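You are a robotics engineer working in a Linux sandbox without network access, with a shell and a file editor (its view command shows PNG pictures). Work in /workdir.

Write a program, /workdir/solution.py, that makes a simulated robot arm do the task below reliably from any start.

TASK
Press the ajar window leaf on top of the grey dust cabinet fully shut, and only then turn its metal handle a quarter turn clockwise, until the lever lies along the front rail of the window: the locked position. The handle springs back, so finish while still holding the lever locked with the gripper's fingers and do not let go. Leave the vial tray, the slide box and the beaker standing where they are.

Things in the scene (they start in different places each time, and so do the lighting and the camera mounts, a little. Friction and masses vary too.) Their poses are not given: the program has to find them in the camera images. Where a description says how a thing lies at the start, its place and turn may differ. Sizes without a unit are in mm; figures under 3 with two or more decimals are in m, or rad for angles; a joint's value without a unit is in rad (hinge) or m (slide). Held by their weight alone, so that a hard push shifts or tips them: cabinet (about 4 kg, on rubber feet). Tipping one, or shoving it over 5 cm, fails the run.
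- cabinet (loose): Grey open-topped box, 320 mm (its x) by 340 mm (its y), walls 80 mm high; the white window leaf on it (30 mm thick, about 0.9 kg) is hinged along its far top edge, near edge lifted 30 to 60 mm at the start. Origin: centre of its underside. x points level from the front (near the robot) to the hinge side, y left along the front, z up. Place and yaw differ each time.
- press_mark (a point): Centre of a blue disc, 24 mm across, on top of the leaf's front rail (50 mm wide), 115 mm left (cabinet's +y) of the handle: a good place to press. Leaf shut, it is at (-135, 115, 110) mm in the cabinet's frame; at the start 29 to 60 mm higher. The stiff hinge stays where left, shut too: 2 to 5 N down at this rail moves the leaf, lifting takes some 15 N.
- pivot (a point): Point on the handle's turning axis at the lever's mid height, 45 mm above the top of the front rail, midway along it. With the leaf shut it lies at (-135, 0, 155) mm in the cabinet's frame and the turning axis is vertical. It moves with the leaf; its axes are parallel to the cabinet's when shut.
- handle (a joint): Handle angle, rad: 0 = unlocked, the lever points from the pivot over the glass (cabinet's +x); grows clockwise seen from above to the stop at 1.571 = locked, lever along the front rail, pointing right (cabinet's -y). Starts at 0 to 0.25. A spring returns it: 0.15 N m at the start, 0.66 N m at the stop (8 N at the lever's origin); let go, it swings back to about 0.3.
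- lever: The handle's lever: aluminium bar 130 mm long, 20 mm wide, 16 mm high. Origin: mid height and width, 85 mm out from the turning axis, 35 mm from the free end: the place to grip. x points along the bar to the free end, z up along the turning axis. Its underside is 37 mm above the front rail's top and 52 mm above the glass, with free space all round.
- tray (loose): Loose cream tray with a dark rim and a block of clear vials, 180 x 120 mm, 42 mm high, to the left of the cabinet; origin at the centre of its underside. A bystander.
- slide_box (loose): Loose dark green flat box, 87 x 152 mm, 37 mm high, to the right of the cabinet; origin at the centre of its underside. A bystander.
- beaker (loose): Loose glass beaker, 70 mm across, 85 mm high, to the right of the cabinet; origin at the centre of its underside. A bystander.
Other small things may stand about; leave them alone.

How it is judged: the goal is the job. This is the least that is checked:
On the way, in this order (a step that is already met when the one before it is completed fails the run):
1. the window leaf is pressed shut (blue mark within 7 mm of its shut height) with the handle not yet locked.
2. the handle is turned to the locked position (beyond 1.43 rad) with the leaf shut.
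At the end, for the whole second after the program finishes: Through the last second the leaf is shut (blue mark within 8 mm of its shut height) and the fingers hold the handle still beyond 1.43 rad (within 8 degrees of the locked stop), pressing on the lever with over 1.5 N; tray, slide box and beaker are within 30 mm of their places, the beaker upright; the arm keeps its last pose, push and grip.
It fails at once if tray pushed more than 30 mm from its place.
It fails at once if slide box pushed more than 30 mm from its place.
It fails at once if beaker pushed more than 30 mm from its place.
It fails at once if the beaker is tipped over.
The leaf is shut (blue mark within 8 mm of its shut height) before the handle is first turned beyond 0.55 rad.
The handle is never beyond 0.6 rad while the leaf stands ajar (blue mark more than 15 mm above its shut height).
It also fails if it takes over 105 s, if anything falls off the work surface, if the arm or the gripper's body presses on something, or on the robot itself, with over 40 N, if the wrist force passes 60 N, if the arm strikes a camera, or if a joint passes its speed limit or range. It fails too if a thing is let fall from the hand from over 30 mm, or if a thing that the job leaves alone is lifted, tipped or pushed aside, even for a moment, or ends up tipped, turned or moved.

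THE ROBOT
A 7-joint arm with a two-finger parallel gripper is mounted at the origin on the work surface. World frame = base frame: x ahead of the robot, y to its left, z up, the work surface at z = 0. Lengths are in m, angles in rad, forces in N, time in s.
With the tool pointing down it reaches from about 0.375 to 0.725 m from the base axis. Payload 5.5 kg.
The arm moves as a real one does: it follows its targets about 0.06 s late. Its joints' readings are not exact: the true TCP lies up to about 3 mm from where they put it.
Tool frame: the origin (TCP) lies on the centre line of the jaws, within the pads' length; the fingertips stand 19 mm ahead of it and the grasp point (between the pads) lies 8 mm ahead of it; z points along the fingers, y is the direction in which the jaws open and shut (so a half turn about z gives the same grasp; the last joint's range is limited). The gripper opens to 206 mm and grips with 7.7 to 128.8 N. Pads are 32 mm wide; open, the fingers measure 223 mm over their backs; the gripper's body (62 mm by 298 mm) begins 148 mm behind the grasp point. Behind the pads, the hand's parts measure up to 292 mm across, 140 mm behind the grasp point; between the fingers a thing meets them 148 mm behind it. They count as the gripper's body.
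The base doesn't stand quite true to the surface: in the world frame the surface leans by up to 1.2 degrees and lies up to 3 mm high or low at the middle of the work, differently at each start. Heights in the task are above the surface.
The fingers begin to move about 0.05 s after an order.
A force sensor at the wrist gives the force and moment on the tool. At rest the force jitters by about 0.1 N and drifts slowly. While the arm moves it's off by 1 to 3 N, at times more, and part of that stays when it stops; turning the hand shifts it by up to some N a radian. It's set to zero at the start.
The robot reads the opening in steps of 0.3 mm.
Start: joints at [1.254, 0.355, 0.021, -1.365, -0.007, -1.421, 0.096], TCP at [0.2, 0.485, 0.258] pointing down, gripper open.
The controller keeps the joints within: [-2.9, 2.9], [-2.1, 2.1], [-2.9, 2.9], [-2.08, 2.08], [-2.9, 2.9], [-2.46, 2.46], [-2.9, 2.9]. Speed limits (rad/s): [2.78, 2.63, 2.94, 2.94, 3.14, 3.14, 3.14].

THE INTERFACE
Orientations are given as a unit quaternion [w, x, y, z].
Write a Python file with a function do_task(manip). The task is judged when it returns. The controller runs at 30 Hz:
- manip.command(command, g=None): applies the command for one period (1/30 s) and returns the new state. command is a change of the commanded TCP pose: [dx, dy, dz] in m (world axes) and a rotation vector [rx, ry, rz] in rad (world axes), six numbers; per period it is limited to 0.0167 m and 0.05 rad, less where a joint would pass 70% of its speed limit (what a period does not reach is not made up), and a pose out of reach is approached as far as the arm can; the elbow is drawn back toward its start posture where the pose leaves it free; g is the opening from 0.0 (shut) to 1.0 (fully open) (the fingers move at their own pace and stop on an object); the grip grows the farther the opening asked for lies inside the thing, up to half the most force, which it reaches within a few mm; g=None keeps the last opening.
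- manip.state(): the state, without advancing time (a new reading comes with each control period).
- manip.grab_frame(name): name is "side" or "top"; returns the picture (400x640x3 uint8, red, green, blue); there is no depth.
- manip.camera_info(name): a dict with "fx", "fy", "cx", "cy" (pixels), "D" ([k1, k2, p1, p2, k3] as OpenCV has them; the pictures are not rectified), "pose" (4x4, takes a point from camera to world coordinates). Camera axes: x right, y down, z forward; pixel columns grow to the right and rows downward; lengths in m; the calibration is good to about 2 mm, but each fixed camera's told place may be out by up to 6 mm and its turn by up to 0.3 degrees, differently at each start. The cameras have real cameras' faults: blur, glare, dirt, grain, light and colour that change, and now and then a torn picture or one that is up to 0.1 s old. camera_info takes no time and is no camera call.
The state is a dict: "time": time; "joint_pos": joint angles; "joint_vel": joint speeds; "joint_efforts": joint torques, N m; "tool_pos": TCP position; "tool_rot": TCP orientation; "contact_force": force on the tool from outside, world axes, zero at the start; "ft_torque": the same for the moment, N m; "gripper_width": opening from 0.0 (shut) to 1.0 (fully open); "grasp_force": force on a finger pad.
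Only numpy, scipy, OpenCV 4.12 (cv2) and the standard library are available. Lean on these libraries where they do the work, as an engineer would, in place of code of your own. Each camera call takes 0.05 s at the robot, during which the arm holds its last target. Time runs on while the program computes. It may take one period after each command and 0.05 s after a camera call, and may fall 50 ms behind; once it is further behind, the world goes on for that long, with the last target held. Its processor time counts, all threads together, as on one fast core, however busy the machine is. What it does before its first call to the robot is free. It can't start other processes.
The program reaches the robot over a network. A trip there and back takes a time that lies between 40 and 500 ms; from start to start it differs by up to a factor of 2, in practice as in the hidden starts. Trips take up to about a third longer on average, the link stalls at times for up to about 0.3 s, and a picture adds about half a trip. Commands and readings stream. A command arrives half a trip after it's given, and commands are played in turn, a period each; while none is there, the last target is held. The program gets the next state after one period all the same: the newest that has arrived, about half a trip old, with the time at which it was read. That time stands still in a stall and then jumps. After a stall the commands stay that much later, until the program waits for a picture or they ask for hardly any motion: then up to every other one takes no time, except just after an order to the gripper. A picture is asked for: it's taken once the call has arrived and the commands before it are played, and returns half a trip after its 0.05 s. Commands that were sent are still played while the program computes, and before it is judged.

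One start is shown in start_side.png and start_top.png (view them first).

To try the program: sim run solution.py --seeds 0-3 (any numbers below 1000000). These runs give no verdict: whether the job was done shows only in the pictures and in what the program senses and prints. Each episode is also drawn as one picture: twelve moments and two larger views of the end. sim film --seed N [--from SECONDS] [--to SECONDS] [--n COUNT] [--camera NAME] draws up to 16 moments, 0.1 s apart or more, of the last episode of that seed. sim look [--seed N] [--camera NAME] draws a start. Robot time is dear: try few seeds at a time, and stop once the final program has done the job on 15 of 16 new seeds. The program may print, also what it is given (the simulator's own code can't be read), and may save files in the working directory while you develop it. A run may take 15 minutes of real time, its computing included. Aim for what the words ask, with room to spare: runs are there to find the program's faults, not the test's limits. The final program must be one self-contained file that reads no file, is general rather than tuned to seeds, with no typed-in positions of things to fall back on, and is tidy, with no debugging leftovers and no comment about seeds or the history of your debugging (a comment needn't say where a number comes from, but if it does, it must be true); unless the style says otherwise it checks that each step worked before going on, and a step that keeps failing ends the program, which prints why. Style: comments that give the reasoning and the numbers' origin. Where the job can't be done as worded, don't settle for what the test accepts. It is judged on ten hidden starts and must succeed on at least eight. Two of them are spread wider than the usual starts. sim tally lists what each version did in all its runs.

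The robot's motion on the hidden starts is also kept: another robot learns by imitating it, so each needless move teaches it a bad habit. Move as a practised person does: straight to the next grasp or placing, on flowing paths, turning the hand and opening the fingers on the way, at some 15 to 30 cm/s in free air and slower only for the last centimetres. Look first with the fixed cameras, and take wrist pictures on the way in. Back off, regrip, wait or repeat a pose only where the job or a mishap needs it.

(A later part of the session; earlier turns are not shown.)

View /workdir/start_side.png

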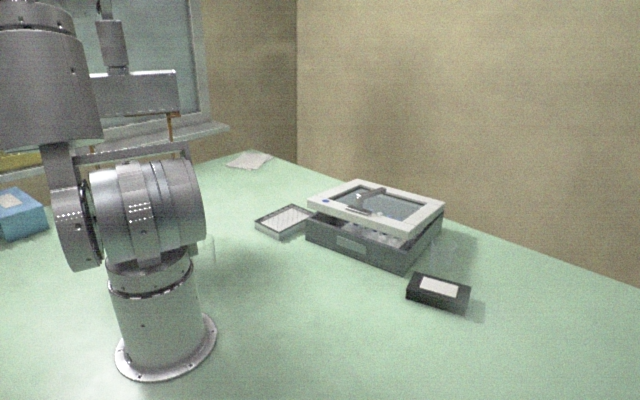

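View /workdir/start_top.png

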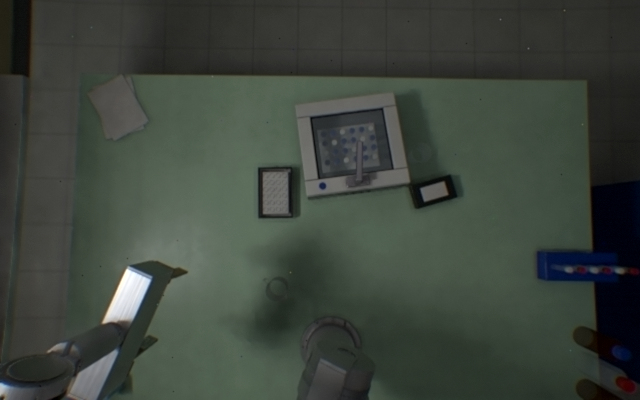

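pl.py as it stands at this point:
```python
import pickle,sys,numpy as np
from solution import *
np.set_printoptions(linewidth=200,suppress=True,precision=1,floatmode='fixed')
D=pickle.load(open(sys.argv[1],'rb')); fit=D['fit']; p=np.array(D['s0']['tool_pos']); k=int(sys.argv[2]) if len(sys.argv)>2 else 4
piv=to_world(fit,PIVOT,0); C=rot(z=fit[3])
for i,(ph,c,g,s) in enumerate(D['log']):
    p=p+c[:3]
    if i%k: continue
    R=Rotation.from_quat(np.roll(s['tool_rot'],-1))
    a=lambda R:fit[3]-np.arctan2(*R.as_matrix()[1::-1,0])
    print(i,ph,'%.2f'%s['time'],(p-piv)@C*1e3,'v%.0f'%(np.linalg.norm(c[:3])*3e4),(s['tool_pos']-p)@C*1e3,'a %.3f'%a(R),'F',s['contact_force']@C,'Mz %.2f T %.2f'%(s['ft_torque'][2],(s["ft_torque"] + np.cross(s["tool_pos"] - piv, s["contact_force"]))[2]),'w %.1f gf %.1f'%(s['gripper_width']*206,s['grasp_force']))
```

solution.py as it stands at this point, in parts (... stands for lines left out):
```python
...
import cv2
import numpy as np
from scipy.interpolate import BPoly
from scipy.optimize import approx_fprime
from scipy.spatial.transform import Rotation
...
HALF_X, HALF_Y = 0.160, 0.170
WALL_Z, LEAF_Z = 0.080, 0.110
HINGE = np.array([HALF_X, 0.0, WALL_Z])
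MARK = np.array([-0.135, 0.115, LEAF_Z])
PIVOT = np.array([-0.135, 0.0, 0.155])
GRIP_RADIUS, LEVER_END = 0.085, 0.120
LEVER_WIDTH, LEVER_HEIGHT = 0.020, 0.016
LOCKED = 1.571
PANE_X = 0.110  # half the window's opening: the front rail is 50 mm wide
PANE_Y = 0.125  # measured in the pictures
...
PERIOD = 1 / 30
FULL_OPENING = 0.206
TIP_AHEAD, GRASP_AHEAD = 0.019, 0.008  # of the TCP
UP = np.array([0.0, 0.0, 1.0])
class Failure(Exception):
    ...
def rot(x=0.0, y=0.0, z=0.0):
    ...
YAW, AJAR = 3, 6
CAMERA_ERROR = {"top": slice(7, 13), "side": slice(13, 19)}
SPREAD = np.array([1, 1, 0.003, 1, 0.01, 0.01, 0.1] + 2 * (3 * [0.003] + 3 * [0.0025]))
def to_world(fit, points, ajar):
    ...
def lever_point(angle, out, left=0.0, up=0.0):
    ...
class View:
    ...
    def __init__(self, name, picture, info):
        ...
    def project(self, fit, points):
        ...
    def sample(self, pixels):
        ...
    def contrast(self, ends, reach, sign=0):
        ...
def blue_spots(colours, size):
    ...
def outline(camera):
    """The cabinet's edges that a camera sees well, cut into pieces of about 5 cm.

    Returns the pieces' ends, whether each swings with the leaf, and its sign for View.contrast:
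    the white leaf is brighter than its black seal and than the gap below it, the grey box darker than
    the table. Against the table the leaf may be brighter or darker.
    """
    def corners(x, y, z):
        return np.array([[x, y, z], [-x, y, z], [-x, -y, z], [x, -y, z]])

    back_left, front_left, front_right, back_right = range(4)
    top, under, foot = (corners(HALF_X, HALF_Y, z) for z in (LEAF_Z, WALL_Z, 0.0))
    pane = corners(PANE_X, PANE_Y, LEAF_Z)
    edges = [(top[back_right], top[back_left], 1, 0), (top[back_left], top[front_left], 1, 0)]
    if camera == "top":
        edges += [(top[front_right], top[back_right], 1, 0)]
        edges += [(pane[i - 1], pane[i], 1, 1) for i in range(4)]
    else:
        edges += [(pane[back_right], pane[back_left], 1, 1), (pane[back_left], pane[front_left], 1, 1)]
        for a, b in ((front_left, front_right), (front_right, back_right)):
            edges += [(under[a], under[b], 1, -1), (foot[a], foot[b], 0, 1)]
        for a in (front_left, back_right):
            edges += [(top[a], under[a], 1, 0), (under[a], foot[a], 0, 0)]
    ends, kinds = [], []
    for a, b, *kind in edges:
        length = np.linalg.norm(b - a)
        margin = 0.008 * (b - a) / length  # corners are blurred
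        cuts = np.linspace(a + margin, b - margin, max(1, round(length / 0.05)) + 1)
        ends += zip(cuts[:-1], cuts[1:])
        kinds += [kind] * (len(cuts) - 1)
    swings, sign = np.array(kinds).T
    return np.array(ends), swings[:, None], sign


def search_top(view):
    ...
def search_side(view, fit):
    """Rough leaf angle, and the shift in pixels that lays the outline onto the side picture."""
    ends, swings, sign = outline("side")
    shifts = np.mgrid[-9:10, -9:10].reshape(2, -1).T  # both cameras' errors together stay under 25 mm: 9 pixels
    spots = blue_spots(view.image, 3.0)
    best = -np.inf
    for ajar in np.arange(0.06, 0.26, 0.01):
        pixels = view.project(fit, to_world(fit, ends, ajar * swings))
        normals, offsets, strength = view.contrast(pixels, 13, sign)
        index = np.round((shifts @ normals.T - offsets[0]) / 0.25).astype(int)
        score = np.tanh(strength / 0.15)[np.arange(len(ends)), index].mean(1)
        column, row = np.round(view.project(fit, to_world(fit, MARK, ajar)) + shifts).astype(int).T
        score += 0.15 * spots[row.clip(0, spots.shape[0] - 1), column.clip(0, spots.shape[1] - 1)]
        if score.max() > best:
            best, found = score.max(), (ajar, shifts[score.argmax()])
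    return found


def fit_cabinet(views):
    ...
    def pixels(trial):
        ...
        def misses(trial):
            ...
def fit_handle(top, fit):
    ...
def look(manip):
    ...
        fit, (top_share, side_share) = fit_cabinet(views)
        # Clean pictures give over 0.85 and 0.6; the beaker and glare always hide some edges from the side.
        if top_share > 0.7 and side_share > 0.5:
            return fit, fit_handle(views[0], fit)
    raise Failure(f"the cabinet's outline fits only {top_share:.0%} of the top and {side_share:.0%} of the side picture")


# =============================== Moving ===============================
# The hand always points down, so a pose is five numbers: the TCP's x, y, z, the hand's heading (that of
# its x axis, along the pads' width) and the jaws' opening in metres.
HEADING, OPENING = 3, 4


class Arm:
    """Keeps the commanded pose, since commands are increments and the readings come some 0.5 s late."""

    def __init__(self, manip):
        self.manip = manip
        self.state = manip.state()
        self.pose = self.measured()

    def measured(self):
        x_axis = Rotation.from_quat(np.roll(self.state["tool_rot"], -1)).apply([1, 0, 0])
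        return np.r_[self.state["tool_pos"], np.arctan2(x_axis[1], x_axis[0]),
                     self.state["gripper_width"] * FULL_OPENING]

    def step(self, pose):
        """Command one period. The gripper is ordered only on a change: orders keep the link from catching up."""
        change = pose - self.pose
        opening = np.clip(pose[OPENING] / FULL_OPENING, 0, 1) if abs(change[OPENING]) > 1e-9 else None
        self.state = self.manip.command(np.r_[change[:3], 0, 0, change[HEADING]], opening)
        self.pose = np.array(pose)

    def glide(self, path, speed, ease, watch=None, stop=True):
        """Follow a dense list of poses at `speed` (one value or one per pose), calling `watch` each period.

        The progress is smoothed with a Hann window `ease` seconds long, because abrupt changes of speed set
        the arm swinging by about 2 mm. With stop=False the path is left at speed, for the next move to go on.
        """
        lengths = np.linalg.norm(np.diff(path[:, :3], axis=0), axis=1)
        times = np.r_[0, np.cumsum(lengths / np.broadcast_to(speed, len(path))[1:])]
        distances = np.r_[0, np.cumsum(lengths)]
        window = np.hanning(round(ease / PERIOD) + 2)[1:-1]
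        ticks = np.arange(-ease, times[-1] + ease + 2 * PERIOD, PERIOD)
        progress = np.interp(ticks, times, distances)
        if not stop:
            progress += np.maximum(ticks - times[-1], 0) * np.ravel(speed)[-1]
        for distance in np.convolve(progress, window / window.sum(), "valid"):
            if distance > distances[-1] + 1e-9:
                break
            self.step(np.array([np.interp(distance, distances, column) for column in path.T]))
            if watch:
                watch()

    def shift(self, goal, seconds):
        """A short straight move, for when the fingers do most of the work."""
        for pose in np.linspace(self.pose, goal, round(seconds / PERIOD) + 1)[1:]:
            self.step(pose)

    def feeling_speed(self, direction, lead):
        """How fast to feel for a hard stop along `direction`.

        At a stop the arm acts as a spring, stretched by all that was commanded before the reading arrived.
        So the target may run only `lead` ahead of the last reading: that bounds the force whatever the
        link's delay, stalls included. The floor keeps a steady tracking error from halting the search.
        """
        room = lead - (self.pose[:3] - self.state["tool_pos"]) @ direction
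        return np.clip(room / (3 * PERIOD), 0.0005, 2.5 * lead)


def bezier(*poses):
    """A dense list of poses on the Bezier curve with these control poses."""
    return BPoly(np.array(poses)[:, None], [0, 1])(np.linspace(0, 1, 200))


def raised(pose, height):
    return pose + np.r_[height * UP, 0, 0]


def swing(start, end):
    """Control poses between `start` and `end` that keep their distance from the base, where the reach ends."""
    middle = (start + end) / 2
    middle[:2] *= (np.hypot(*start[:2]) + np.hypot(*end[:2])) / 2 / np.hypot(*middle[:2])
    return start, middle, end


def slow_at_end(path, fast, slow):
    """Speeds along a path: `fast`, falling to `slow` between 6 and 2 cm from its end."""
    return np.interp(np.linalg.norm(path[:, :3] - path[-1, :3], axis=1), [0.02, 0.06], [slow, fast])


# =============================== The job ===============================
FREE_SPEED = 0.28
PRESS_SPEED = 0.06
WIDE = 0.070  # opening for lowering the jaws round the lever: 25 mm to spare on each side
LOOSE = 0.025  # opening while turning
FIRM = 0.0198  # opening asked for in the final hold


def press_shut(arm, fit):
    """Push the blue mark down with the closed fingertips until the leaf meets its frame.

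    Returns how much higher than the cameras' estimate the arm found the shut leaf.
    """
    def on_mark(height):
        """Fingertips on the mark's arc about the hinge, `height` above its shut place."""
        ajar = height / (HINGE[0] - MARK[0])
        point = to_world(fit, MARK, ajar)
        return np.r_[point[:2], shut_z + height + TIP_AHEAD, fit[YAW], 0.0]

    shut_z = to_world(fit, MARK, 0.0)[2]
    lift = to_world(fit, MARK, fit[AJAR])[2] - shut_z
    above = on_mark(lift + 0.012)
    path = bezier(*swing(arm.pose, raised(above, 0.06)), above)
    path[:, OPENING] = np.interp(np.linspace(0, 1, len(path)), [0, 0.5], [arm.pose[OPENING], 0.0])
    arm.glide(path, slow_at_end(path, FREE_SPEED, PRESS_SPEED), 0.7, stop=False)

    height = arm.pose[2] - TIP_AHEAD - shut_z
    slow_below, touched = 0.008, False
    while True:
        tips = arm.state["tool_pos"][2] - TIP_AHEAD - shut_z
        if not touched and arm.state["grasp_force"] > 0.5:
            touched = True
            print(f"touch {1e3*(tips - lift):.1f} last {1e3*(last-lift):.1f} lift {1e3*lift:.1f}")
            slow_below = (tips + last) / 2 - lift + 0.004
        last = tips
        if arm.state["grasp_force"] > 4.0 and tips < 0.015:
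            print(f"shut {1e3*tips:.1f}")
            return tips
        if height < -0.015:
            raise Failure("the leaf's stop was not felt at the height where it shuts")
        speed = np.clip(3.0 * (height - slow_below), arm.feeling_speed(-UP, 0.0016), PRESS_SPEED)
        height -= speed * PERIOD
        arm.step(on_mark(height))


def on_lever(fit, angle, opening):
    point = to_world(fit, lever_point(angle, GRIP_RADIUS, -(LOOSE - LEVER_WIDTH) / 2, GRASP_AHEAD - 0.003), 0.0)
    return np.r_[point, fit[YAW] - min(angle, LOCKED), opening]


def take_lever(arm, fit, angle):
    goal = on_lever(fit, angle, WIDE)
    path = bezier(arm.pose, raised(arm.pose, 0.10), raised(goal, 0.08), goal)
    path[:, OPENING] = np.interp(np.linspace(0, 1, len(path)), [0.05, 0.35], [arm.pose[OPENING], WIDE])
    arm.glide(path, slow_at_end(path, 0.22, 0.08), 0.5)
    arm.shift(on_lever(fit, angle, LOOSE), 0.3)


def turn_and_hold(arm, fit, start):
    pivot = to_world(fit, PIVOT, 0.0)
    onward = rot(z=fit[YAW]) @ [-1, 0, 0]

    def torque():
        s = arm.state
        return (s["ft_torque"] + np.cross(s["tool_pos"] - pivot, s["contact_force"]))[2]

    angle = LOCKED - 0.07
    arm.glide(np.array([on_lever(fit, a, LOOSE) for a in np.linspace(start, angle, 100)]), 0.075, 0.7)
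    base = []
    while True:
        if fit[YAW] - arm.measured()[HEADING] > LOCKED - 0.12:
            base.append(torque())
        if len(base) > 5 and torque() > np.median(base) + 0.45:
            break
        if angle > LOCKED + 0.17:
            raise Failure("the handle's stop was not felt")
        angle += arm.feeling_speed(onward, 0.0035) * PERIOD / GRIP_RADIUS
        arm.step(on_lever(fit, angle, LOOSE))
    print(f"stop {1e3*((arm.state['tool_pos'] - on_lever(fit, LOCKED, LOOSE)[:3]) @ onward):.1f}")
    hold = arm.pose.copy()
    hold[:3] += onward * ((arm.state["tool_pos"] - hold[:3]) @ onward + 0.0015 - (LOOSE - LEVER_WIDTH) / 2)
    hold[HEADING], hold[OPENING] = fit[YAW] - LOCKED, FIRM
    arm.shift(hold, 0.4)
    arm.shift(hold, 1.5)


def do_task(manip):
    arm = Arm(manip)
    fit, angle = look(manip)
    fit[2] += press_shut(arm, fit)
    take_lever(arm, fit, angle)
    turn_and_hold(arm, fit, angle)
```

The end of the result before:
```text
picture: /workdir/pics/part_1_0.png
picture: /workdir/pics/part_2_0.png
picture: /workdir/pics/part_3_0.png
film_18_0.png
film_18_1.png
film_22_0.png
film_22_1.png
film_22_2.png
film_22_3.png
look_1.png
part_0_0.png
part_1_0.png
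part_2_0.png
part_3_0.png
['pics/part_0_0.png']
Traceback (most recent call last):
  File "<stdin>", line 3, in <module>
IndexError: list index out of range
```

```bash
cd /workdir; python3 - <<'E'
import cv2,numpy as np,glob
im=cv2.imread('pics/part_1_0.png',0)
F=[im[r*450:r*450+450,c*600:c*600+600].copy() for r in (0,1) for c in (0,1)]
pts=np.float32([[316,152],[421,176],[310,247],[292,250],[262,204]])
for f in F[1:]:
    p,_,_=cv2.calcOpticalFlowPyrLK(F[0],f,pts,None,winSize=(15,15),maxLevel=0); print(((p-pts)*3.5).astype(float).round(1).tolist())
E
```

```text
[[0.4, 0.1], [-0.0, 0.1], [-0.0, -0.0], [0.1, 0.1], [0.2, 0.0]]
[[0.1, 1.7], [-0.9, 3.9], [-3.4, 1.9], [-2.6, 1.5], [0.1, 0.0]]
[[-0.1, 3.2], [-1.0, 7.6], [-4.7, 3.8], [-3.3, 2.1], [0.2, -0.0]]
```

```bash
cd /workdir; cat > cal.py <<'E'
import pickle,glob,numpy as np
import solution as S
from solution import *
np.set_printoptions(linewidth=200,suppress=True,precision=2)
Ds=[pickle.load(open(f,'rb')) for f in sorted(glob.glob('data/cap*.pkl'))]
rows=[];rhs=[];N=len(Ds)
names=['leafX','leafY','boxX','boxY','footZ','underZ','paneX','paneY','cornerL','cornerB','hingeX','hingeZ','topZ']
def geom(cam,g):
    e,sw,sg=outline(cam); e=e.copy(); s=sw[:,0]==1
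    vert=abs(e[:,0,2]-e[:,1,2])>1e-3
    pane=s&(abs(e[:,:,0]).max(1)<.111)&(abs(e[:,:,1]).max(1)<.126)
    sx=np.sign(e[...,0])*(abs(abs(e[...,0])-.16)<1e-6); sy=np.sign(e[...,1])*(abs(abs(e[...,1])-.17)<1e-6)
    px=np.sign(e[...,0])*(abs(abs(e[...,0])-.11)<1e-6)*pane[:,None]; py=np.sign(e[...,1])*(abs(abs(e[...,1])-.125)<1e-6)*pane[:,None]
    e[...,0]+=sx*np.where(s,g[0]+g[8]*vert,g[2]+g[9]*vert)[:,None]+px*g[6]
    e[...,1]+=sy*np.where(s,g[1]+g[8]*vert,g[3]+g[9]*vert)[:,None]+py*g[7]
    e[...,2]+=(abs(e[...,2])<1e-6)*g[4]+(abs(e[...,2]-.08)<1e-6)*g[5]+(abs(e[...,2]-.11)<1e-6)*g[12]
    return e,sw,sg
G=len(names); A=[];b=[];fits=[]
for k,d in enumerate(Ds):
    V=[View(c,d[c][0],d[c+'_info']) for c in ('top','side')]
    fit,_=fit_cabinet(V); fits.append(fit)
    def pix(x):
        S.HINGE=np.array([.16+x[19+10],0,.08+x[19+11]]); o=[]
        for v in V:
            e,sw,sg=geom(v.name,x[19:]); o.append(v.project(x[:19],to_world(x[:19],e,x[6]*sw)))
        S.HINGE=np.array([.16,0,.08]); return o
    x0=np.r_[fit,np.zeros(G)]; n=[];off=[];w=[]
    for v,e in zip(V,pix(x0)):
        nn,o,st=v.contrast(e,1.5,outline(v.name)[2]); n.append(nn); oo=o[st.argmax(1)]; off.append(oo); w.append(np.tanh(st.max(1)/.1)*(abs(oo)<1.5))
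    n=np.vstack(n);off=np.hstack(off);w=np.hstack(w)/np.hypot(.5,off)
    J=approx_fprime(x0,lambda x:(np.vstack(pix(x)).mean(1)*n).sum(1),1e-6)
    R=np.zeros((len(n)+19,19*N+G)); R[:len(n),19*k:19*k+19]=J[:,:19]*w[:,None]; R[:len(n),19*N:]=J[:,19:]*w[:,None]
    R[len(n):,19*k:19*k+19]=np.diag(1/SPREAD); pr=-fit.copy(); pr[[0,1,3,6]]=0
    A.append(R); b.append(np.r_[off*w,pr/SPREAD])
R=np.zeros((G,19*N+G)); R[:,19*N:]=np.eye(G)/.003; A.append(R); b.append(np.zeros(G))
A=np.vstack(A);b=np.hstack(b); x=np.linalg.lstsq(A,b,rcond=None)[0]; sd=np.sqrt(np.diag(np.linalg.inv(A.T@A)))
for nm,v,s in zip(names,x[-G:],sd[-G:]): print(nm,'%.1f +- %.1f'%(v*1e3,s*1e3))
dx=x[:-G].reshape(N,19); fits=np.array(fits)
print('before',fits.mean(0)*1e3);print('after ',(fits+dx).mean(0)*1e3)
print('pivot shift',np.mean([to_world(f+d,PIVOT,0)-to_world(f,PIVOT,0) for f,d in zip(fits,dx)],0)*1e3)
E
python3 cal.py
```

```text
leafX -0.1 +- 0.4
leafY -0.5 +- 0.3
boxX -1.2 +- 1.0
boxY -0.7 +- 0.9
footZ -1.9 +- 1.5
underZ 0.3 +- 1.2
paneX 0.3 +- 0.2
paneY 0.4 +- 0.2
cornerL -0.8 +- 0.4
cornerB 0.2 +- 0.9
hingeX -0.3 +- 2.9
hingeZ -0.8 +- 2.4
topZ -2.2 +- 1.2
before [631.58  28.01  -1.95 -72.31   0.23   1.25 152.51   1.03   0.71   0.66   0.51  -0.68   0.24  -1.03  -0.71   1.29   0.41  -0.7   -0.06]
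after  [629.9   26.74  -0.28 -72.4    3.28   0.81 148.53  -0.18  -0.13   0.11  -0.11   0.1    0.06   0.18   0.13   0.18  -0.05  -0.2   -0.09]
pivot shift [-1.75 -1.74  1.64]
```

```bash
cd /workdir; python3 - <<'E'
import pickle,numpy as np,glob
np.set_printoptions(precision=2,suppress=True,linewidth=200)
for f in ('logs/r_717_60.pkl','logs/r_556_-143.pkl'):
    L=pickle.load(open(f,'rb'))['log']; r=np.array([np.hypot(*l[3]['tool_pos'][:2]) for l in L])
    for i in (r.argmax(),r.argmin(),len(L)-1): print(r[i].round(3),L[i][3]['tool_pos'],L[i][3]['joint_pos'])
s=open('solution.py').read()
s=s.replace('''    top, under, foot = (corners(HALF_X, HALF_Y, z) for z in (LEAF_Z, WALL_Z, 0.0))
''','''    # Rounded edges and blur move what is seen a little off the nominal box. The small offsets were fitted to
    # sample pictures; without them the cabinet seems about 3 mm too far from the side camera.
    top = corners(HALF_X - 0.0003, HALF_Y - 0.0007, LEAF_Z - 0.002)
    under = corners(HALF_X - 0.0007, HALF_Y - 0.0007, WALL_Z)
    foot = corners(HALF_X - 0.0012, HALF_Y - 0.0007, -0.002)
''').replace("pane = corners(PANE_X, PANE_Y, LEAF_Z)","pane = corners(PANE_X + 0.0003, PANE_Y + 0.0004, LEAF_Z - 0.002)")
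s=s.replace("np.arange(0.06, 0.26, 0.01):","np.arange(0.0, 0.26, 0.01):  # 60 mm of lift is 0.2 rad; on a second try it may be shut")
s=s[:s.index("# =============================== Moving")]
s+='''# =============================== Moving ===============================
# The hand always points down, so a pose is five numbers: the TCP's x, y, z, the hand's heading (that of
# its x axis, along the pads' width) and the jaws' opening in metres.
HEADING, OPENING = 3, 4
FREE_SPEED = 0.28


class Arm:
    """Keeps the commanded pose, since commands are increments and their effect is read some 0.5 s later."""

    def __init__(self, manip):
        self.manip = manip
        self.state = manip.state()
        x_axis = Rotation.from_quat(np.roll(self.state["tool_rot"], -1)).apply([1, 0, 0])
        self.pose = np.r_[self.position, np.arctan2(x_axis[1], x_axis[0]), self.opening]

    @property
    def position(self):
        return np.asarray(self.state["tool_pos"])

    @property
    def opening(self):
        return self.state["gripper_width"] * FULL_OPENING

    @property
    def pad_load(self):
        """Force on both pads together (the reading is their mean). Unlike the wrist's, it has no offset."""
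        return 2 * self.state["grasp_force"]

    def step(self, pose):
        """Command one period. The gripper is ordered only on a change: orders keep the link from catching up."""
        change = pose - self.pose
        opening = np.clip(pose[OPENING] / FULL_OPENING, 0, 1) if abs(change[OPENING]) > 1e-9 else None
        self.state = self.manip.command(np.r_[change[:3], 0, 0, change[HEADING]], opening)
        self.pose = np.array(pose)

    def glide(self, path, speed, ease, until=lambda: False, halt=True):
        """Follow a dense list of poses at `speed` (one value, or one per pose). True if `until` cut it short.

        The progress is smoothed with a Hann window `ease` seconds long, because abrupt changes of speed set
        the arm swinging by about 2 mm. With halt=False the path is left at speed, for the next move to go on.
        """
        lengths = np.linalg.norm(np.diff(path[:, :3], axis=0), axis=1)
        speed = np.broadcast_to(speed, len(path))
        distances, times = np.r_[0, np.cumsum(lengths)], np.r_[0, np.cumsum(lengths / speed[1:])]
        ticks = np.arange(3 * PERIOD - ease, times[-1] + ease + PERIOD, PERIOD)
        progress = np.interp(ticks, times, distances)
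        if not halt:
            progress += np.maximum(ticks - times[-1], 0) * speed[-1]
        window = np.hanning(round(ease / PERIOD) + 2)[1:-1]
        for distance in np.convolve(progress, window / window.sum(), "valid"):
            if distance > distances[-1] + 1e-9:
                break
            self.step(np.array([np.interp(distance, distances, column) for column in path.T]))
            if until():
                return True
        return False


def bezier(*poses):
    """A dense list of poses on the Bezier curve with these control poses."""
    return BPoly(np.array(poses)[:, None], [0, 1])(np.linspace(0, 1, 200))


def raised(pose, height):
    return pose + np.r_[height * UP, 0, 0]


def round_base(start, end):
    """A control pose half way that bows the path outward: the arm cannot work within 0.375 m of its base."""
    middle = (start + end) / 2
    middle[:2] *= (np.hypot(*start[:2]) + np.hypot(*end[:2])) / 2 / np.hypot(*middle[:2])
    return middle


def way_left(path):
    """For each pose, the straight distance to the path's end."""
    return np.linalg.norm(path[:, :3] - path[-1, :3], axis=1)


# =============================== The job ===============================
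PRESS_SPEED = 0.06
# Against the shut leaf the arm is a spring of about 20 N/mm (measured), stretched by all that was commanded
# before the reading came back. At this speed and 0.5 s of delay that adds 1.2 mm, or 24 N.
SEAT_SPEED = 0.0024
SEAT_LEAD = 0.0019  # for slower links and stalls: the most the target may run ahead of the last reading
SHUT_FORCE = 8.0  # the moving leaf takes 2 to 5 N
TURN_SPEED = 0.08
LOCK_SPEED = 0.006  # the cabinet was seen to slide from about 12 N on, and the lever's spring takes 8 N of that
WIDE = 0.070  # while lowering the jaws round the lever: 25 mm to spare on each side
# While turning, the jaws are 5 mm wider than the lever. Clamped, it would pass the arm's tracking error of
# 2 to 3 mm on to the cabinet, which was measured at up to 20 N: enough to lift the leaf or drag the box.
LOOSE = 0.025
PLAY = (LOOSE - LEVER_WIDTH) / 2
FIRM = 0.0198  # for the final hold: about 30 N of grip


def press_shut(arm, fit):
    """Push the blue mark down with the closed fingertips until the leaf meets the cabinet.

    Heights here count from the shut mark as the cameras place it. Returns the height at which it was felt.
    """
    def on_mark(height):
        """Fingertips on the arc that the mark takes about the hinge, so that they do not scrub over it."""
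        point = to_world(fit, MARK, height / (HINGE[0] - MARK[0]))
        return np.r_[point[:2], shut_z + height + TIP_AHEAD, fit[YAW], 0.0]

    shut_z = to_world(fit, MARK, 0.0)[2]
    lift = max(0.0, to_world(fit, MARK, fit[AJAR])[2] - shut_z)
    above = on_mark(lift + 0.012)
    path = bezier(arm.pose, round_base(arm.pose, raised(above, 0.06)), raised(above, 0.06), above)
    path[:, OPENING] = np.interp(np.linspace(0, 1, len(path)), [0, 0.5], [arm.pose[OPENING], 0.0])
    arm.glide(path, np.interp(way_left(path), [0.02, 0.06], [PRESS_SPEED, FREE_SPEED]), 0.7, halt=False)

    # The cameras give the leaf's height to a few mm, but its lift above the box to about 1 mm. So the first
    # touch tells where it will seat, and the slow stretch can start just above that.
    height = arm.pose[2] - TIP_AHEAD - shut_z
    slow_below, last_free, touched = 0.008, np.inf, False
    while height > -0.014:
        tips = arm.position[2] - TIP_AHEAD - shut_z
        if arm.pad_load > SHUT_FORCE and tips < 0.010:
            return tips
        if arm.pad_load > 3 * SHUT_FORCE:
            raise Failure(f"the leaf is blocked {1000 * tips:.0f} mm above its shut height")
        if not touched and arm.pad_load > 1.0:
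            touched = True
            slow_below = np.clip(last_free - lift + 0.001, -0.001, slow_below)
        last_free = tips
        # The floor keeps a steady tracking error from halting the search.
        seating = np.clip((SEAT_LEAD - (tips - height)) / PERIOD, 0.0005, SEAT_SPEED)
        height -= np.clip(3.5 * (height - slow_below), seating, PRESS_SPEED) * PERIOD
        arm.step(on_mark(height))
    raise Failure("the leaf did not seat" if touched else "the fingers did not meet the leaf")


def on_lever(fit, angle):
    """The pose whose trailing pad lies on the lever at this handle angle.

    The hand sinks 4 mm over the turn, so the pad's friction presses the leaf and the cabinet down, not up.
    """
    point = lever_point(angle, GRIP_RADIUS, -PLAY, GRASP_AHEAD - 0.001 - 0.004 * angle / LOCKED)
    return np.r_[to_world(fit, point, 0.0), fit[YAW] - min(angle, LOCKED), LOOSE]


def take_lever(arm, fit, angle):
    """One arch from the mark down onto the lever; the jaws open on the way up and close in the last 8 mm."""
    goal = on_lever(fit, angle)
    # The arch carries the leading fingertip some 25 mm above the lever.
    path = bezier(arm.pose, raised(arm.pose, 0.095), raised(goal, 0.07), goal)
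    path[:, OPENING] = np.minimum(np.interp(np.linspace(0, 1, len(path)), [0.05, 0.35], [0.0, WIDE]),
                                  np.interp(way_left(path), [0.0, 0.008], [LOOSE, WIDE]))
    arm.glide(path, np.interp(way_left(path), [0.015, 0.05], [0.07, 0.22]), 0.5)


def spring_force(angle):
    """At the grip: the spring gives 0.15 N m at 0 and 0.66 N m at the stop."""
    return np.interp(angle, [0, LOCKED], [0.15, 0.66]) / GRIP_RADIUS


def turn_to_stop(arm, fit, start):
    """Turn the handle until its stop is felt. Returns the angle at which it was, or None if it was not."""
    pivot = to_world(fit, PIVOT, 0.0)
    loads = []  # the pad's load as a share of the spring's, from the middle of the turn

    def angle_read():
        x, y, _ = arm.position - pivot
        return fit[YAW] - np.arctan2(y, x) - PLAY / GRIP_RADIUS

    def stop_felt():
        angle = angle_read()
        if arm.pad_load > 25.0:
            raise Failure(f"the handle is blocked at {angle:.2f} rad")
        if angle < LOCKED - 0.15:  # 13 mm at the grip: more than the cameras can be out
            if angle > 0.8:
                loads.append(arm.pad_load / spring_force(angle))
            if len(loads) > 5 and np.median(loads) < 0.4:
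                raise Failure("the lever is not between the fingers")
            return False
        # Scaling by the load so far cancels the error in the grip's radius. The spring alone stays within
        # about a tenth of its line, so a quarter more is the stop.
        return arm.pad_load > 1.25 * np.median(loads or [1.0]) * spring_force(LOCKED)

    # Under the spring's load the arm trails its target by some 2.5 mm (0.03 rad), which adds to the slow stretch.
    angles = np.linspace(start, LOCKED + 0.15, 300)
    speed = np.interp(angles, [LOCKED - 0.25, LOCKED - 0.03], [TURN_SPEED, LOCK_SPEED])
    felt = arm.glide(np.array([on_lever(fit, angle) for angle in angles]), speed, 0.6, until=stop_felt)
    return angle_read() if felt else None


def hold(arm, fit, angle):
    """Clamp the lever at this angle, with the pads square to the rail, and check the grip."""
    # The hand gives back the play as the jaws take it up, so the pushing pad stays where it is. The 0.02 rad
    # keep most of the arm's stretch under the spring's load.
    goal = on_lever(fit, angle + 0.02 - PLAY / GRIP_RADIUS)
    goal[2], goal[HEADING], goal[OPENING] = arm.pose[2], fit[YAW] - LOCKED, FIRM
    for pose in np.linspace(arm.pose, goal, 10)[1:]:
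        arm.step(pose)
    for _ in range(60):  # 2 s: twice what the slowest link and a stall need to show the grip
        if arm.pad_load > 30.0 and abs(arm.opening - LEVER_WIDTH) < 0.003:
            return
        arm.step(goal)
    raise Failure(f"no firm hold on the lever (opening {1000 * arm.opening:.1f} mm, {arm.pad_load:.0f} N on the pads)")


def withdraw(arm, home):
    """After a mishap: open, rise clear of the lever and return to where the cameras see the whole cabinet."""
    clear = np.r_[arm.pose[:2], home[2], arm.pose[HEADING], WIDE]
    rise = bezier(arm.pose, clear)
    rise[:, OPENING] = np.interp(rise[:, 2] - arm.pose[2], [0.0, 0.01], [arm.pose[OPENING], WIDE])
    path = np.vstack([rise, bezier(clear, round_base(clear, home), home)[1:]])
    arm.glide(path, np.r_[np.full(len(rise), 0.1), np.full(len(path) - len(rise), 0.2)], 0.7)


def do_task(manip):
    arm = Arm(manip)
    home = arm.pose.copy()
    for attempt in range(1, TRIES + 1):
        try:
            if not np.allclose(arm.pose, home, atol=1e-3):
                withdraw(arm, home)
            fit, angle = look(manip)
            seat = press_shut(arm, fit)
            print(f"Leaf shut: felt {1000 * seat:+.1f} mm from where the cameras put it.")
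            fit[2] += seat
            take_lever(arm, fit, angle)
            stop = turn_to_stop(arm, fit, angle)
            if stop is None:
                raise Failure("the handle's stop was not felt")
            hold(arm, fit, stop)
            print(f"Handle locked: stop felt at {stop:.3f} rad by the cameras' estimate; holding it.")
            return
        except Failure as why:
            print(f"Try {attempt} of {TRIES} failed: {why}.")
    print("Giving up.")
'''
s=s.replace("PRESS_SPEED = 0.06\n","TRIES = 3  # one takes about 15 s and the way back 5 s, of the 105 s allowed\nPRESS_SPEED = 0.06\n")
open('solution.py','w').write(s)
E
OMP_NUM_THREADS=1 python3 t2.py solution
cat > sm.py <<'E'
import pickle,sys,numpy as np
from solution import *
np.set_printoptions(linewidth=200,suppress=True,precision=1,floatmode='fixed')
for f in sys.argv[1:]:
    D=pickle.load(open(f,'rb')); fit=D['fit']; L=D['log']
    ph=[l[0] for l in L]; gf=np.array([l[3]['grasp_force'] for l in L])*2; z=np.array([l[3]['tool_pos'][2] for l in L])-.019
    sz=to_world(fit,MARK,0)[2]; lift=to_world(fit,MARK,fit[6])[2]-sz
    i=np.argmax(gf>1); j=np.argmax(gf>8)
    dur={}
    for p in ph: dur[p]=dur.get(p,0)+1/30
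    k=[n for n,p in enumerate(ph) if p.startswith('turn')][0]
    print(f,'lift %.0f free-shut %.1f touch-shut %.1f'%(lift*1e3,(z[i-1]-lift-z[j])*1e3,(z[i]-lift-z[j])*1e3),'presspk %.0f'%gf[:k].max(),'h %.2f'%D['h'],{a:round(b,1) for a,b in dur.items()},'end load %.0f w %.1f'%(gf[-1],L[-1][3]['gripper_width']*206))
E
rm logs/r_*; cat solution.py tail.py > dev.py; sim run dev.py --seeds 0-3 | grep -v drawn; python3 sm.py logs/r_*
```

```text
0.674 [0.67 0.03 0.16] [ 0.08  0.73  0.1  -1.02 -0.06 -1.4   0.08]
0.514 [0.36 0.37 0.25] [ 0.97  0.37 -0.11 -1.38  0.04 -1.39  0.04]
0.596 [ 0.59 -0.05  0.16] [-0.04  0.55  0.05 -1.34 -0.03 -1.25  1.35]
0.525 [0.2  0.48 0.26] [ 1.25  0.36  0.02 -1.37 -0.01 -1.42  0.1 ]
0.436 [ 0.39 -0.19  0.16] [-0.25  0.26 -0.11 -1.79  0.03 -1.09  1.44]
0.436 [ 0.39 -0.19  0.16] [-0.25  0.26 -0.11 -1.79  0.03 -1.09  1.44]
seed 0: ran (17.64 s, 0.13 s of it while the program computed)
  peaks (forces smoothed over 0.04 s; joint_speed as a share of its limit): {'wrist_N': 30.47, 'joint_speed': 0.25}
  printed:
    Leaf shut: felt +0.4 mm from where the cameras put it.
    Handle locked: stop felt at 1.598 rad by the cameras' estimate; holding it.
    /workdir/logs/r_554_-144.pkl
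seed 1: ran (16.47 s, 0.12 s of it while the program computed)
  peaks (forces smoothed over 0.04 s; joint_speed as a share of its limit): {'wrist_N': 24.9, 'joint_speed': 0.25}
  printed:
    Leaf shut: felt +0.8 mm from where the cameras put it.
    Handle locked: stop felt at 1.593 rad by the cameras' estimate; holding it.
    /workdir/logs/r_716_59.pkl
seed 2: ran (17.86 s, 0.13 s of it while the program computed)
  peaks (forces smoothed over 0.04 s; joint_speed as a share of its limit): {'wrist_N': 25.61, 'joint_speed': 0.26}
  printed:
    Leaf shut: felt -3.2 mm from where the cameras put it.
    Handle locked: stop felt at 1.629 rad by the cameras' estimate; holding it.
    /workdir/logs/r_604_-42.pkl
seed 3: ran (17.27 s, 0.12 s of it while the program computed)
  peaks (forces smoothed over 0.04 s; joint_speed as a share of its limit): {'wrist_N': 30.24, 'joint_speed': 0.25}
  printed:
    Leaf shut: felt -2.4 mm from where the cameras put it.
    Handle locked: stop felt at 1.587 rad by the cameras' estimate; holding it.
    /workdir/logs/r_576_28.pkl
4 run
logs/r_554_-144.pkl lift 54 free-shut -52.0 touch-shut -54.3 presspk 31 h 0.12 {'press/glide': 2.8, 'press': 4.8, 'take_/glide': 1.8, 'turn_/glide': 3.9, 'hold': 1.3} end load 31 w 20.1
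logs/r_576_28.pkl lift 36 free-shut 4.6 touch-shut 2.6 presspk 30 h 0.18 {'press/glide': 2.3, 'press': 5.2, 'take_/glide': 1.8, 'turn_/glide': 3.7, 'hold': 1.0} end load 30 w 20.3
logs/r_604_-42.pkl lift 57 free-shut 2.5 touch-shut 1.4 presspk 26 h 0.19 {'press/glide': 2.6, 'press': 4.7, 'take_/glide': 1.8, 'turn_/glide': 4.3, 'hold': 1.1} end load 30 w 20.1
logs/r_716_59.pkl lift 33 free-shut 2.4 touch-shut 0.3 presspk 25 h 0.15 {'press/glide': 2.6, 'press': 4.1, 'take_/glide': 1.8, 'turn_/glide': 3.8, 'hold': 1.0} end load 31 w 20.3
Traceback (most recent call last):
  File "/workdir/t2.py", line 11, in <module>
    p,ex=fit_cabinet(V); h=fit_handle(V,p)
                           ~~~~~~~~~~^^^^^
  File "/workdir/solution.py", line 242, in fit_handle
    strength = top.contrast(top.project(fit, to_world(fit, ends, fit[AJAR])), 0.5)[2]
               ^^^^^^^^^^^^
AttributeError: 'list' object has no attribute 'contrast'
```

```bash
cd /workdir; sed -i 's/fit_handle(V,p)/fit_handle(V[0],p)/' t2.py; OMP_NUM_THREADS=1 python3 t2.py solution; python3 pl.py logs/r_576_28.pkl 5 | sed -n '14,200p' | cut -c1-140;  python3 pl.py logs/r_554* 1 | awk '$NF>0' | head -4
```

```text
cap00 [ 554 -144   -1 -245   10    3  187   -1   -1   -1    0    1    0    1    1    2    0   -2    0] [0.97 0.85] 0.12 0 0.55
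cap01 [716  59  -5 225   1  11 113   1  -3   3  -3  -2   0  -1   3   2   2  -1   2] [1.   0.85] 0.15 0 0.647
cap02 [ 604  -42    1 -205   11   -4  196    0    1   -1    1    0    0    0   -1    0   -1    0    0] [0.97 0.91] 0.19 0 0.659
cap03 [ 691   19    3 -111   10  -15   28   -1    0   -3    0    1    0    1    0    0   -1    1    0] [0.78 0.69] 0.12 0 0.597
cap04 [576  28   0  38  -2 -11 122   0   1  -2   0   0   0   0  -1   2   1   0  -1] [0.95 0.87] 0.18 0 0.634
cap05 [ 600    4    0 -212   -1   10  199    1    0    0    0   -1    1   -1    0    0    0    0    0] [0.97 0.85] 0.24 0 0.541
cap06 [ 689 -127    1  -60    0    9  107    1    1    0    1   -1    0   -1   -1   -1   -1    1    1] [1.   0.89] 0.08 0 0.581
cap07 [ 593   15    1 -135   11   -6  200    0    1    0    1    1    0    0   -1   -1   -2    0   -1] [0.97 0.85] 0.27 0 0.574
cap08 [589  -3   0 142  -4   7 126   0  -1  -2  -1   0   0   0   1   2   1  -1   0] [0.97 0.87] 0.12 0 0.647
cap09 [635  23  -3 138   0   8 136  -2   1   0   1   1   0   2  -1   2   1  -2  -2] [1.   0.74] 0.18 0 0.588
cap10 [ 674  221    1 -160   -9  -12  145   -2    1    0    1    1    1    2   -1   -1    0    1   -2] [1.  0.8] 0.21 0 0.626
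cap11 [ 617  -34    1 -233   -6    1  164    2    0    0    0   -2    0   -2    0   -1    0    1    1] [0.97 0.7 ] 0.16 0 0.594
cap12 [ 625   18    0 -177    7   14  116    0    2    1    1    0    0    0   -2   -1   -1    0   -1] [0.97 0.8 ] 0.16 0 0.618
cap13 [ 626  155   -1 -119    6    5  159   -1    0   -1    0    1    0    1    0    2    1   -2    0] [1.   0.78] 0.0 0 0.571
cap14 [ 628  176   -1 -232   10   -3  140    0    0   -1   -1    0   -1    0    0    2    1   -1    1] [1.   0.81] 0.04 0 0.543
cap15 [669  64   0 187  -4 -11 123   0  -1  -1  -1   0   0   0   1   0   1   1   0] [1.   0.78] 0.16 0 0.545
mark [ 0.17 -0.26  0.02 -0.06] [0.28 0.7  0.51 1.58]
65 press/glide 3.61 [  8.2 116.1  28.5] v61 [-22.8  50.9  41.1] a -0.149 F [ 2.2 -5.2 -1.0] Mz -0.04 T -0.32 w 0.5 gf 0.0
70 press 3.77 [  8.0 115.0  18.6] v62 [-11.6  30.0  41.4] a -0.084 F [ 1.2 -0.7  1.1] Mz -0.01 T -0.17 w 0.5 gf 0.0
75 press 3.90 [  5.7 115.0   8.6] v61 [-2.2 12.4 41.2] a -0.036 F [ 0.9 -1.9  0.0] Mz -0.01 T -0.14 w 0.5 gf 0.0
80 press 4.12 [  3.8 114.9  -1.4] v61 [ 4.0 -0.0 36.7] a -0.002 F [ 0.6 -2.2 -0.1] Mz -0.01 T -0.09 w 0.5 gf 0.0
85 press 4.26 [  2.6 114.9  -9.2] v36 [ 6.2  0.7 36.0] a 0.000 F [ 0.7 -1.4 -0.2] Mz -0.02 T -0.11 w 0.5 gf 0.0
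90 press 4.47 [  2.0 114.9 -13.4] v20 [ 4.5  2.0 27.0] a 0.001 F [ 0.4 -1.0  0.2] Mz -0.00 T -0.06 w 0.5 gf 0.0
95 press 4.62 [  1.5 114.9 -17.2] v24 [ 2.7  2.0 21.8] a 0.001 F [-0.6  1.1  2.5] Mz -0.04 T 0.03 w 0.5 gf 1.3
100 press 4.79 [  1.2 114.9 -19.9] v13 [ 1.6  1.3 14.5] a 0.000 F [0.2 1.0 1.6] Mz -0.04 T -0.06 w 0.5 gf 1.2
105 press 4.94 [  1.0 114.9 -21.4] v7 [ 1.0  0.6 10.2] a 0.000 F [-0.6  0.8  1.5] Mz -0.04 T 0.03 w 0.5 gf 1.1
110 press 5.10 [  0.9 114.9 -22.2] v4 [0.9 0.4 8.0] a 0.000 F [-1.7 -0.3  2.6] Mz -0.03 T 0.17 w 0.5 gf 1.2
115 press 5.24 [  0.9 114.9 -22.6] v2 [0.9 0.3 5.4] a 0.000 F [-0.6 -0.5  2.3] Mz -0.02 T 0.05 w 0.5 gf 1.2
120 press 5.47 [  0.8 114.9 -22.9] v1 [0.5 0.3 2.3] a 0.000 F [-0.2 -0.0  2.0] Mz -0.02 T -0.00 w 0.5 gf 1.1
125 press 5.62 [  0.8 114.9 -23.2] v2 [0.3 0.3 1.1] a 0.000 F [0.9 0.4 1.9] Mz -0.02 T -0.12 w 0.5 gf 1.1
130 press 5.77 [  0.8 114.9 -23.6] v2 [0.2 0.2 0.3] a -0.000 F [1.3 0.4 2.4] Mz -0.02 T -0.17 w 0.5 gf 1.1
135 press 5.94 [  0.7 114.9 -24.0] v2 [-0.1 -0.1  0.0] a -0.000 F [ 1.2 -0.7  0.2] Mz -0.01 T -0.15 w 0.5 gf 0.4
140 press 6.12 [  0.7 114.9 -24.4] v2 [-0.5 -0.2  1.1] a 0.000 F [ 0.0 -1.4 -0.0] Mz -0.01 T -0.02 w 0.5 gf 0.0
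145 press 6.28 [  0.7 114.9 -24.8] v2 [0.2 0.2 1.7] a 0.000 F [ 0.5 -1.2 -0.1] Mz -0.00 T -0.06 w 0.5 gf 0.0
150 press 6.46 [  0.6 114.9 -25.2] v2 [0.2 0.3 1.8] a 0.000 F [ 0.4 -1.2 -0.1] Mz -0.01 T -0.06 w 0.5 gf 0.0
155 press 6.63 [  0.6 114.9 -25.6] v2 [0.3 0.3 1.8] a 0.000 F [ 0.6 -0.9  0.0] Mz -0.01 T -0.08 w 0.5 gf 0.0
160 press 6.78 [  0.5 114.9 -25.9] v2 [0.3 0.3 1.9] a 0.000 F [-0.2 -0.9  2.4] Mz -0.01 T 0.02 w 0.5 gf 1.2
165 press 6.96 [  0.5 114.9 -26.2] v2 [0.3 0.3 1.8] a 0.000 F [-0.6 -1.0  2.6] Mz -0.00 T 0.06 w 0.5 gf 1.2
170 press 7.09 [  0.5 114.9 -26.6] v2 [0.3 0.3 1.8] a 0.000 F [-0.3 -1.4  2.5] Mz -0.00 T 0.03 w 0.5 gf 1.2
175 press 7.27 [  0.4 114.9 -27.0] v2 [0.3 0.4 1.8] a 0.000 F [-0.4 -1.2  2.3] Mz -0.01 T 0.04 w 0.5 gf 1.2
180 press 7.43 [  0.4 114.9 -27.4] v2 [0.3 0.4 1.8] a 0.000 F [-0.4 -1.0  2.2] Mz -0.00 T 0.05 w 0.5 gf 1.2
185 press 7.58 [  0.4 114.9 -27.7] v1 [0.3 0.4 1.8] a 0.000 F [-0.7 -1.3  2.3] Mz -0.02 T 0.06 w 0.5 gf 1.2
190 press 7.78 [  0.4 114.9 -28.1] v2 [0.3 0.4 1.7] a 0.000 F [-0.6 -1.2  2.3] Mz 0.00 T 0.07 w 0.5 gf 1.2
195 press 7.87 [  0.3 114.9 -28.4] v2 [0.3 0.4 1.8] a 0.000 F [-0.7 -1.3  2.3] Mz -0.01 T 0.07 w 0.5 gf 1.2
200 press 8.09 [  0.3 114.9 -28.8] v2 [0.3 0.4 1.7] a 0.000 F [-0.8 -1.0  2.5] Mz 0.00 T 0.09 w 0.5 gf 1.2
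205 press 8.28 [  0.3 114.9 -29.2] v2 [0.3 0.4 1.7] a 0.000 F [-0.8 -0.7  2.4] Mz -0.01 T 0.08 w 0.5 gf 1.2
210 press 8.46 [  0.2 114.9 -29.6] v2 [0.3 0.4 1.7] a 0.000 F [-1.0 -0.9  2.4] Mz -0.00 T 0.11 w 0.5 gf 1.2
215 press 8.58 [  0.2 114.9 -30.0] v2 [0.3 0.4 1.9] a 0.000 F [-1.0 -0.8  2.3] Mz -0.00 T 0.12 w 0.5 gf 1.2
220 press 8.80 [  0.2 114.9 -30.2] v2 [0.2 0.4 1.6] a 0.000 F [-1.1 -0.4  2.4] Mz 0.00 T 0.13 w 0.5 gf 1.2
225 take_/glide 8.93 [  0.2 114.9 -30.3] v6 [0.3 0.4 1.5] a -0.000 F [-2.8 -0.2  9.3] Mz 0.00 T 0.33 w 0.5 gf 4.8
230 take_/glide 9.11 [  0.4 114.5 -21.9] v96 [ 0.0  0.8 -7.0] a -0.000 F [-4.9  0.2 17.0] Mz 0.00 T 0.57 w 0.5 gf 8.7
235 take_/glide 9.27 [  4.7 107.6   5.0] v206 [ -4.3   7.7 -33.9] a -0.000 F [-6.0 -0.1 20.4] Mz 0.01 T 0.70 w 0.5 gf 10.3
240 take_/glide 9.47 [17.6 87.0 31.7] v220 [-17.2  28.3 -60.7] a -0.000 F [-8.3  0.1 29.5] Mz 0.01 T 0.97 w 0.5 gf 14.8
245 take_/glide 9.62 [35.2 58.8 46.7] v220 [-34.4  56.5 -75.1] a 0.000 F [ 0.9 -0.5  0.1] Mz -0.01 T -0.12 w 0.5 gf 0.0
250 take_/glide 9.77 [54.5 28.1 50.1] v217 [-57.6  84.4 -69.0] a 0.001 F [-1.1 -0.7 -1.9] Mz -0.01 T 0.12 w 1.6 gf 0.0
255 take_/glide 9.93 [71.2  1.3 41.3] v178 [-65.4 103.3 -28.6] a 0.014 F [-1.2 -0.9  1.1] Mz 0.00 T 0.12 w 25.9 gf 0.0
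260 take_/glide 10.12 [ 80.0 -12.7  26.3] v108 [-52.8  92.6  16.5] a 0.047 F [-0.7  0.5  0.6] Mz -0.00 T 0.06 w 64.7 gf 0.0
265 take_/glide 10.23 [ 82.6 -16.9  13.8] v67 [-42.6  76.0  38.2] a 0.074 F [ 0.2 -2.4  1.1] Mz -0.01 T -0.12 w 69.6 gf 0.0
270 take_/glide 10.43 [ 83.1 -17.6   6.5] v27 [-19.5  37.5  46.5] a 0.125 F [-0.2 -2.2 -0.0] Mz -0.02 T -0.15 w 70.1 gf 0.0
275 take_/glide 10.58 [ 83.1 -17.7   5.1] v1 [-9.0 13.8 37.2] a 0.158 F [ 0.8 -2.8  0.2] Mz -0.01 T -0.22 w 70.1 gf 0.0
280 turn_/glide 10.76 [ 83.0 -18.0   5.1] v6 [ 0.3  2.0 20.2] a 0.177 F [ 1.0 -1.7 -1.1] Mz -0.02 T -0.15 w 70.1 gf 0.0
285 turn_/glide 10.93 [ 82.1 -22.0   4.9] v40 [0.7 3.4 7.4] a 0.181 F [-0.2 -2.0 -0.5] Mz -0.01 T -0.18 w 65.0 gf 0.0
290 turn_/glide 11.08 [ 78.8 -31.8   4.6] v74 [ 3.5 15.3  1.5] a 0.178 F [ 0.2 -1.1 -1.2] Mz -0.01 T -0.10 w 34.0 gf 0.0
295 turn_/glide 11.27 [ 72.9 -43.6   4.2] v80 [10.4 28.3  1.0] a 0.179 F [-0.1 -1.6 -0.3] Mz -0.01 T -0.14 w 25.1 gf 0.0
300 turn_/glide 11.44 [ 65.2 -54.5   3.7] v80 [17.9 37.6  0.9] a 0.195 F [ 0.3 -0.0  1.2] Mz 0.01 T 0.02 w 25.1 gf 0.9
305 turn_/glide 11.57 [ 55.9 -64.0   3.3] v80 [26.7 45.0  1.0] a 0.238 F [-0.8  2.3  1.4] Mz 0.04 T 0.21 w 25.1 gf 0.9
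310 turn_/glide 11.70 [ 45.3 -71.9   2.8] v80 [35.1 44.5  1.8] a 0.333 F [ 0.4  1.3 -1.9] Mz 0.03 T 0.14 w 25.1 gf 1.2
315 turn_/glide 11.93 [ 33.5 -78.1   2.2] v80 [38.7 32.9  1.4] a 0.551 F [3.1 1.1 3.0] Mz 0.04 T 0.26 w 25.1 gf 1.6
320 turn_/glide 12.04 [ 21.4 -82.3   1.7] v73 [45.5 29.7  0.5] a 0.654 F [2.4 0.9 2.5] Mz 0.02 T 0.21 w 25.1 gf 1.8
325 turn_/glide 12.29 [ 11.5 -84.2   1.3] v51 [40.1 15.4 -0.4] a 0.895 F [0.3 3.1 3.1] Mz 0.07 T 0.25 w 25.1 gf 2.1
330 turn_/glide 12.46 [  5.4 -84.9   1.1] v28 [35.1  8.5 -0.6] a 1.052 F [1.7 3.1 2.5] Mz 0.09 T 0.34 w 25.1 gf 2.3
335 turn_/glide 12.63 [  2.2 -85.0   0.9] v15 [25.9  3.2 -0.8] a 1.215 F [3.1 2.8 3.8] Mz 0.10 T 0.43 w 25.1 gf 2.6
340 turn_/glide 12.80 [  0.4 -85.0   0.9] v8 [16.2 -0.0 -1.0] a 1.352 F [3.5 1.9 4.0] Mz 0.10 T 0.43 w 25.1 gf 2.8
345 turn_/glide 12.92 [ -0.7 -85.0   0.8] v6 [11.3 -1.1 -1.1] a 1.423 F [5.2 1.7 3.3] Mz 0.09 T 0.55 w 25.1 gf 2.9
350 turn_/glide 13.12 [ -1.7 -85.0   0.8] v6 [ 7.1 -1.2 -1.1] a 1.497 F [ 5.8 -6.5  0.9] Mz 0.01 T 0.48 w 25.1 gf 3.4
355 turn_/glide 13.29 [ -2.7 -85.0   0.7] v6 [ 4.9 -1.3 -0.9] a 1.530 F [ 5.5 -7.1 -4.1] Mz 0.01 T 0.47 w 25.1 gf 3.5
360 turn_/glide 13.45 [ -3.7 -85.0   0.7] v6 [ 4.8 -1.0 -0.9] a 1.543 F [ 6.3 -7.7 -2.4] Mz 0.01 T 0.53 w 25.1 gf 3.6
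365 turn_/glide 13.58 [ -4.7 -84.9   0.7] v6 [ 5.2 -1.0 -0.9] a 1.553 F [ 6.1 -7.9 -3.7] Mz 0.01 T 0.53 w 25.1 gf 3.6
370 turn_/glide 13.78 [ -5.7 -84.8   0.6] v6 [ 4.9 -1.1 -0.9] a 1.567 F [ 6.0 -8.3 -2.1] Mz 0.01 T 0.53 w 25.1 gf 3.6
375 turn_/glide 13.97 [ -6.7 -84.8   0.6] v6 [ 4.9 -1.2 -0.9] a 1.573 F [ 6.3 -8.6 -2.5] Mz -0.00 T 0.55 w 25.1 gf 3.7
380 turn_/glide 14.11 [ -7.7 -84.7   0.5] v6 [ 5.0 -1.3 -0.8] a 1.573 F [ 6.2 -8.7 -2.4] Mz -0.01 T 0.55 w 25.1 gf 3.7
385 turn_/glide 14.25 [ -8.7 -84.6   0.5] v6 [ 5.2 -1.4 -0.8] a 1.573 F [ 6.2 -8.6 -2.4] Mz -0.00 T 0.56 w 25.1 gf 3.8
390 hold 14.45 [ -7.1 -84.7   0.5] v20 [ 2.8 -1.2 -0.8] a 1.573 F [ 7.9 -7.8 -3.7] Mz -0.01 T 0.70 w 25.1 gf 4.6
395 hold 14.61 [ -3.8 -84.9   0.5] v20 [-1.1 -0.5 -0.8] a 1.573 F [ 9.1 -6.7 -3.5] Mz 0.00 T 0.82 w 25.1 gf 5.2
400 hold 14.75 [ -3.1 -85.0   0.5] v0 [-2.4 -0.1 -0.8] a 1.572 F [ 9.7 -5.4 -3.8] Mz -0.01 T 0.85 w 25.1 gf 5.5
405 hold 14.92 [ -3.1 -85.0   0.5] v0 [-3.2  0.3 -0.9] a 1.572 F [10.1 -4.9 -3.9] Mz -0.02 T 0.87 w 25.1 gf 5.8
410 hold 14.93 [ -3.1 -85.0   0.5] v0 [-3.3  0.3 -0.9] a 1.572 F [ 9.9 -4.6 -3.4] Mz -0.02 T 0.85 w 25.1 gf 5.8
415 hold 15.28 [ -3.1 -85.0   0.5] v0 [ 0.7  0.4 -0.7] a 1.572 F [-0.1 -1.8 -7.4] Mz 0.41 T 0.40 w 20.3 gf 14.3
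104 press 4.82 [  3.4 115.2  -0.6] v61 [ 7.4  1.3 32.2] a 0.000 F [ 6.3 -4.4  6.2] Mz -0.10 T -0.88 w 0.5 gf 4.6
105 press 4.82 [  3.0 115.2  -2.6] v61 [ 7.7  1.3 34.2] a 0.000 F [ 6.3 -4.4  6.2] Mz -0.10 T -0.88 w 0.5 gf 4.6
106 press 4.82 [  2.6 115.2  -4.6] v60 [ 8.1  1.2 36.1] a 0.000 F [ 6.3 -4.4  6.2] Mz -0.10 T -0.88 w 0.5 gf 4.6
107 press 4.85 [  2.3 115.2  -6.3] v53 [ 7.7  1.2 35.6] a 0.000 F [ 7.9 -3.3  1.5] Mz -0.10 T -1.06 w 0.5 gf 1.5
Traceback (most recent call last):
  File "/workdir/pl.py", line 11, in <module>
    print(i,ph,'%.2f'%s['time'],(p-piv)@C*1e3,'v%.0f'%(np.linalg.norm(c[:3])*3e4),(s['tool_pos']-p)@C*1e3,'a %.3f'%a(R),'F',s['contact_force']@C,'Mz %.2f T %.2f'%(s['ft_torque'][2],(s["ft_torque"] + np.cross(s["tool_pos"] - piv, s["contact_force"]))[2]),'w %.1f gf %.1f'%(s['gripper_width']*206,s['grasp_force']))
    ~~~~~^^^^^^^^^^^^^^^^^^^^^^^^^^^^^^^^^^^^^^^^^^^^^^^^^^^^^^^^^^^^^^^^^^^^^^^^^^^^^^^^^^^^^^^^^^^^^^^^^^^^^^^^^^^^^^^^^^^^^^^^^^^^^^^^^^^^^^^^^^^^^^^^^^^^^^^^^^^^^^^^^^^^^^^^^^^^^^^^^^^^^^^^^^^^^^^^^^^^^^^^^^^^^^^^^^^^^^^^^^^^^^^^^^^^^^^^^^^^^^^^^^^^^^^^^^^^^^^^^^^^^^^^^^^^^^^^^^^^^^^^^^^^^^^^^^^^^^^^^^^^^^^^
BrokenPipeError: [Errno 32] Broken pipe
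```

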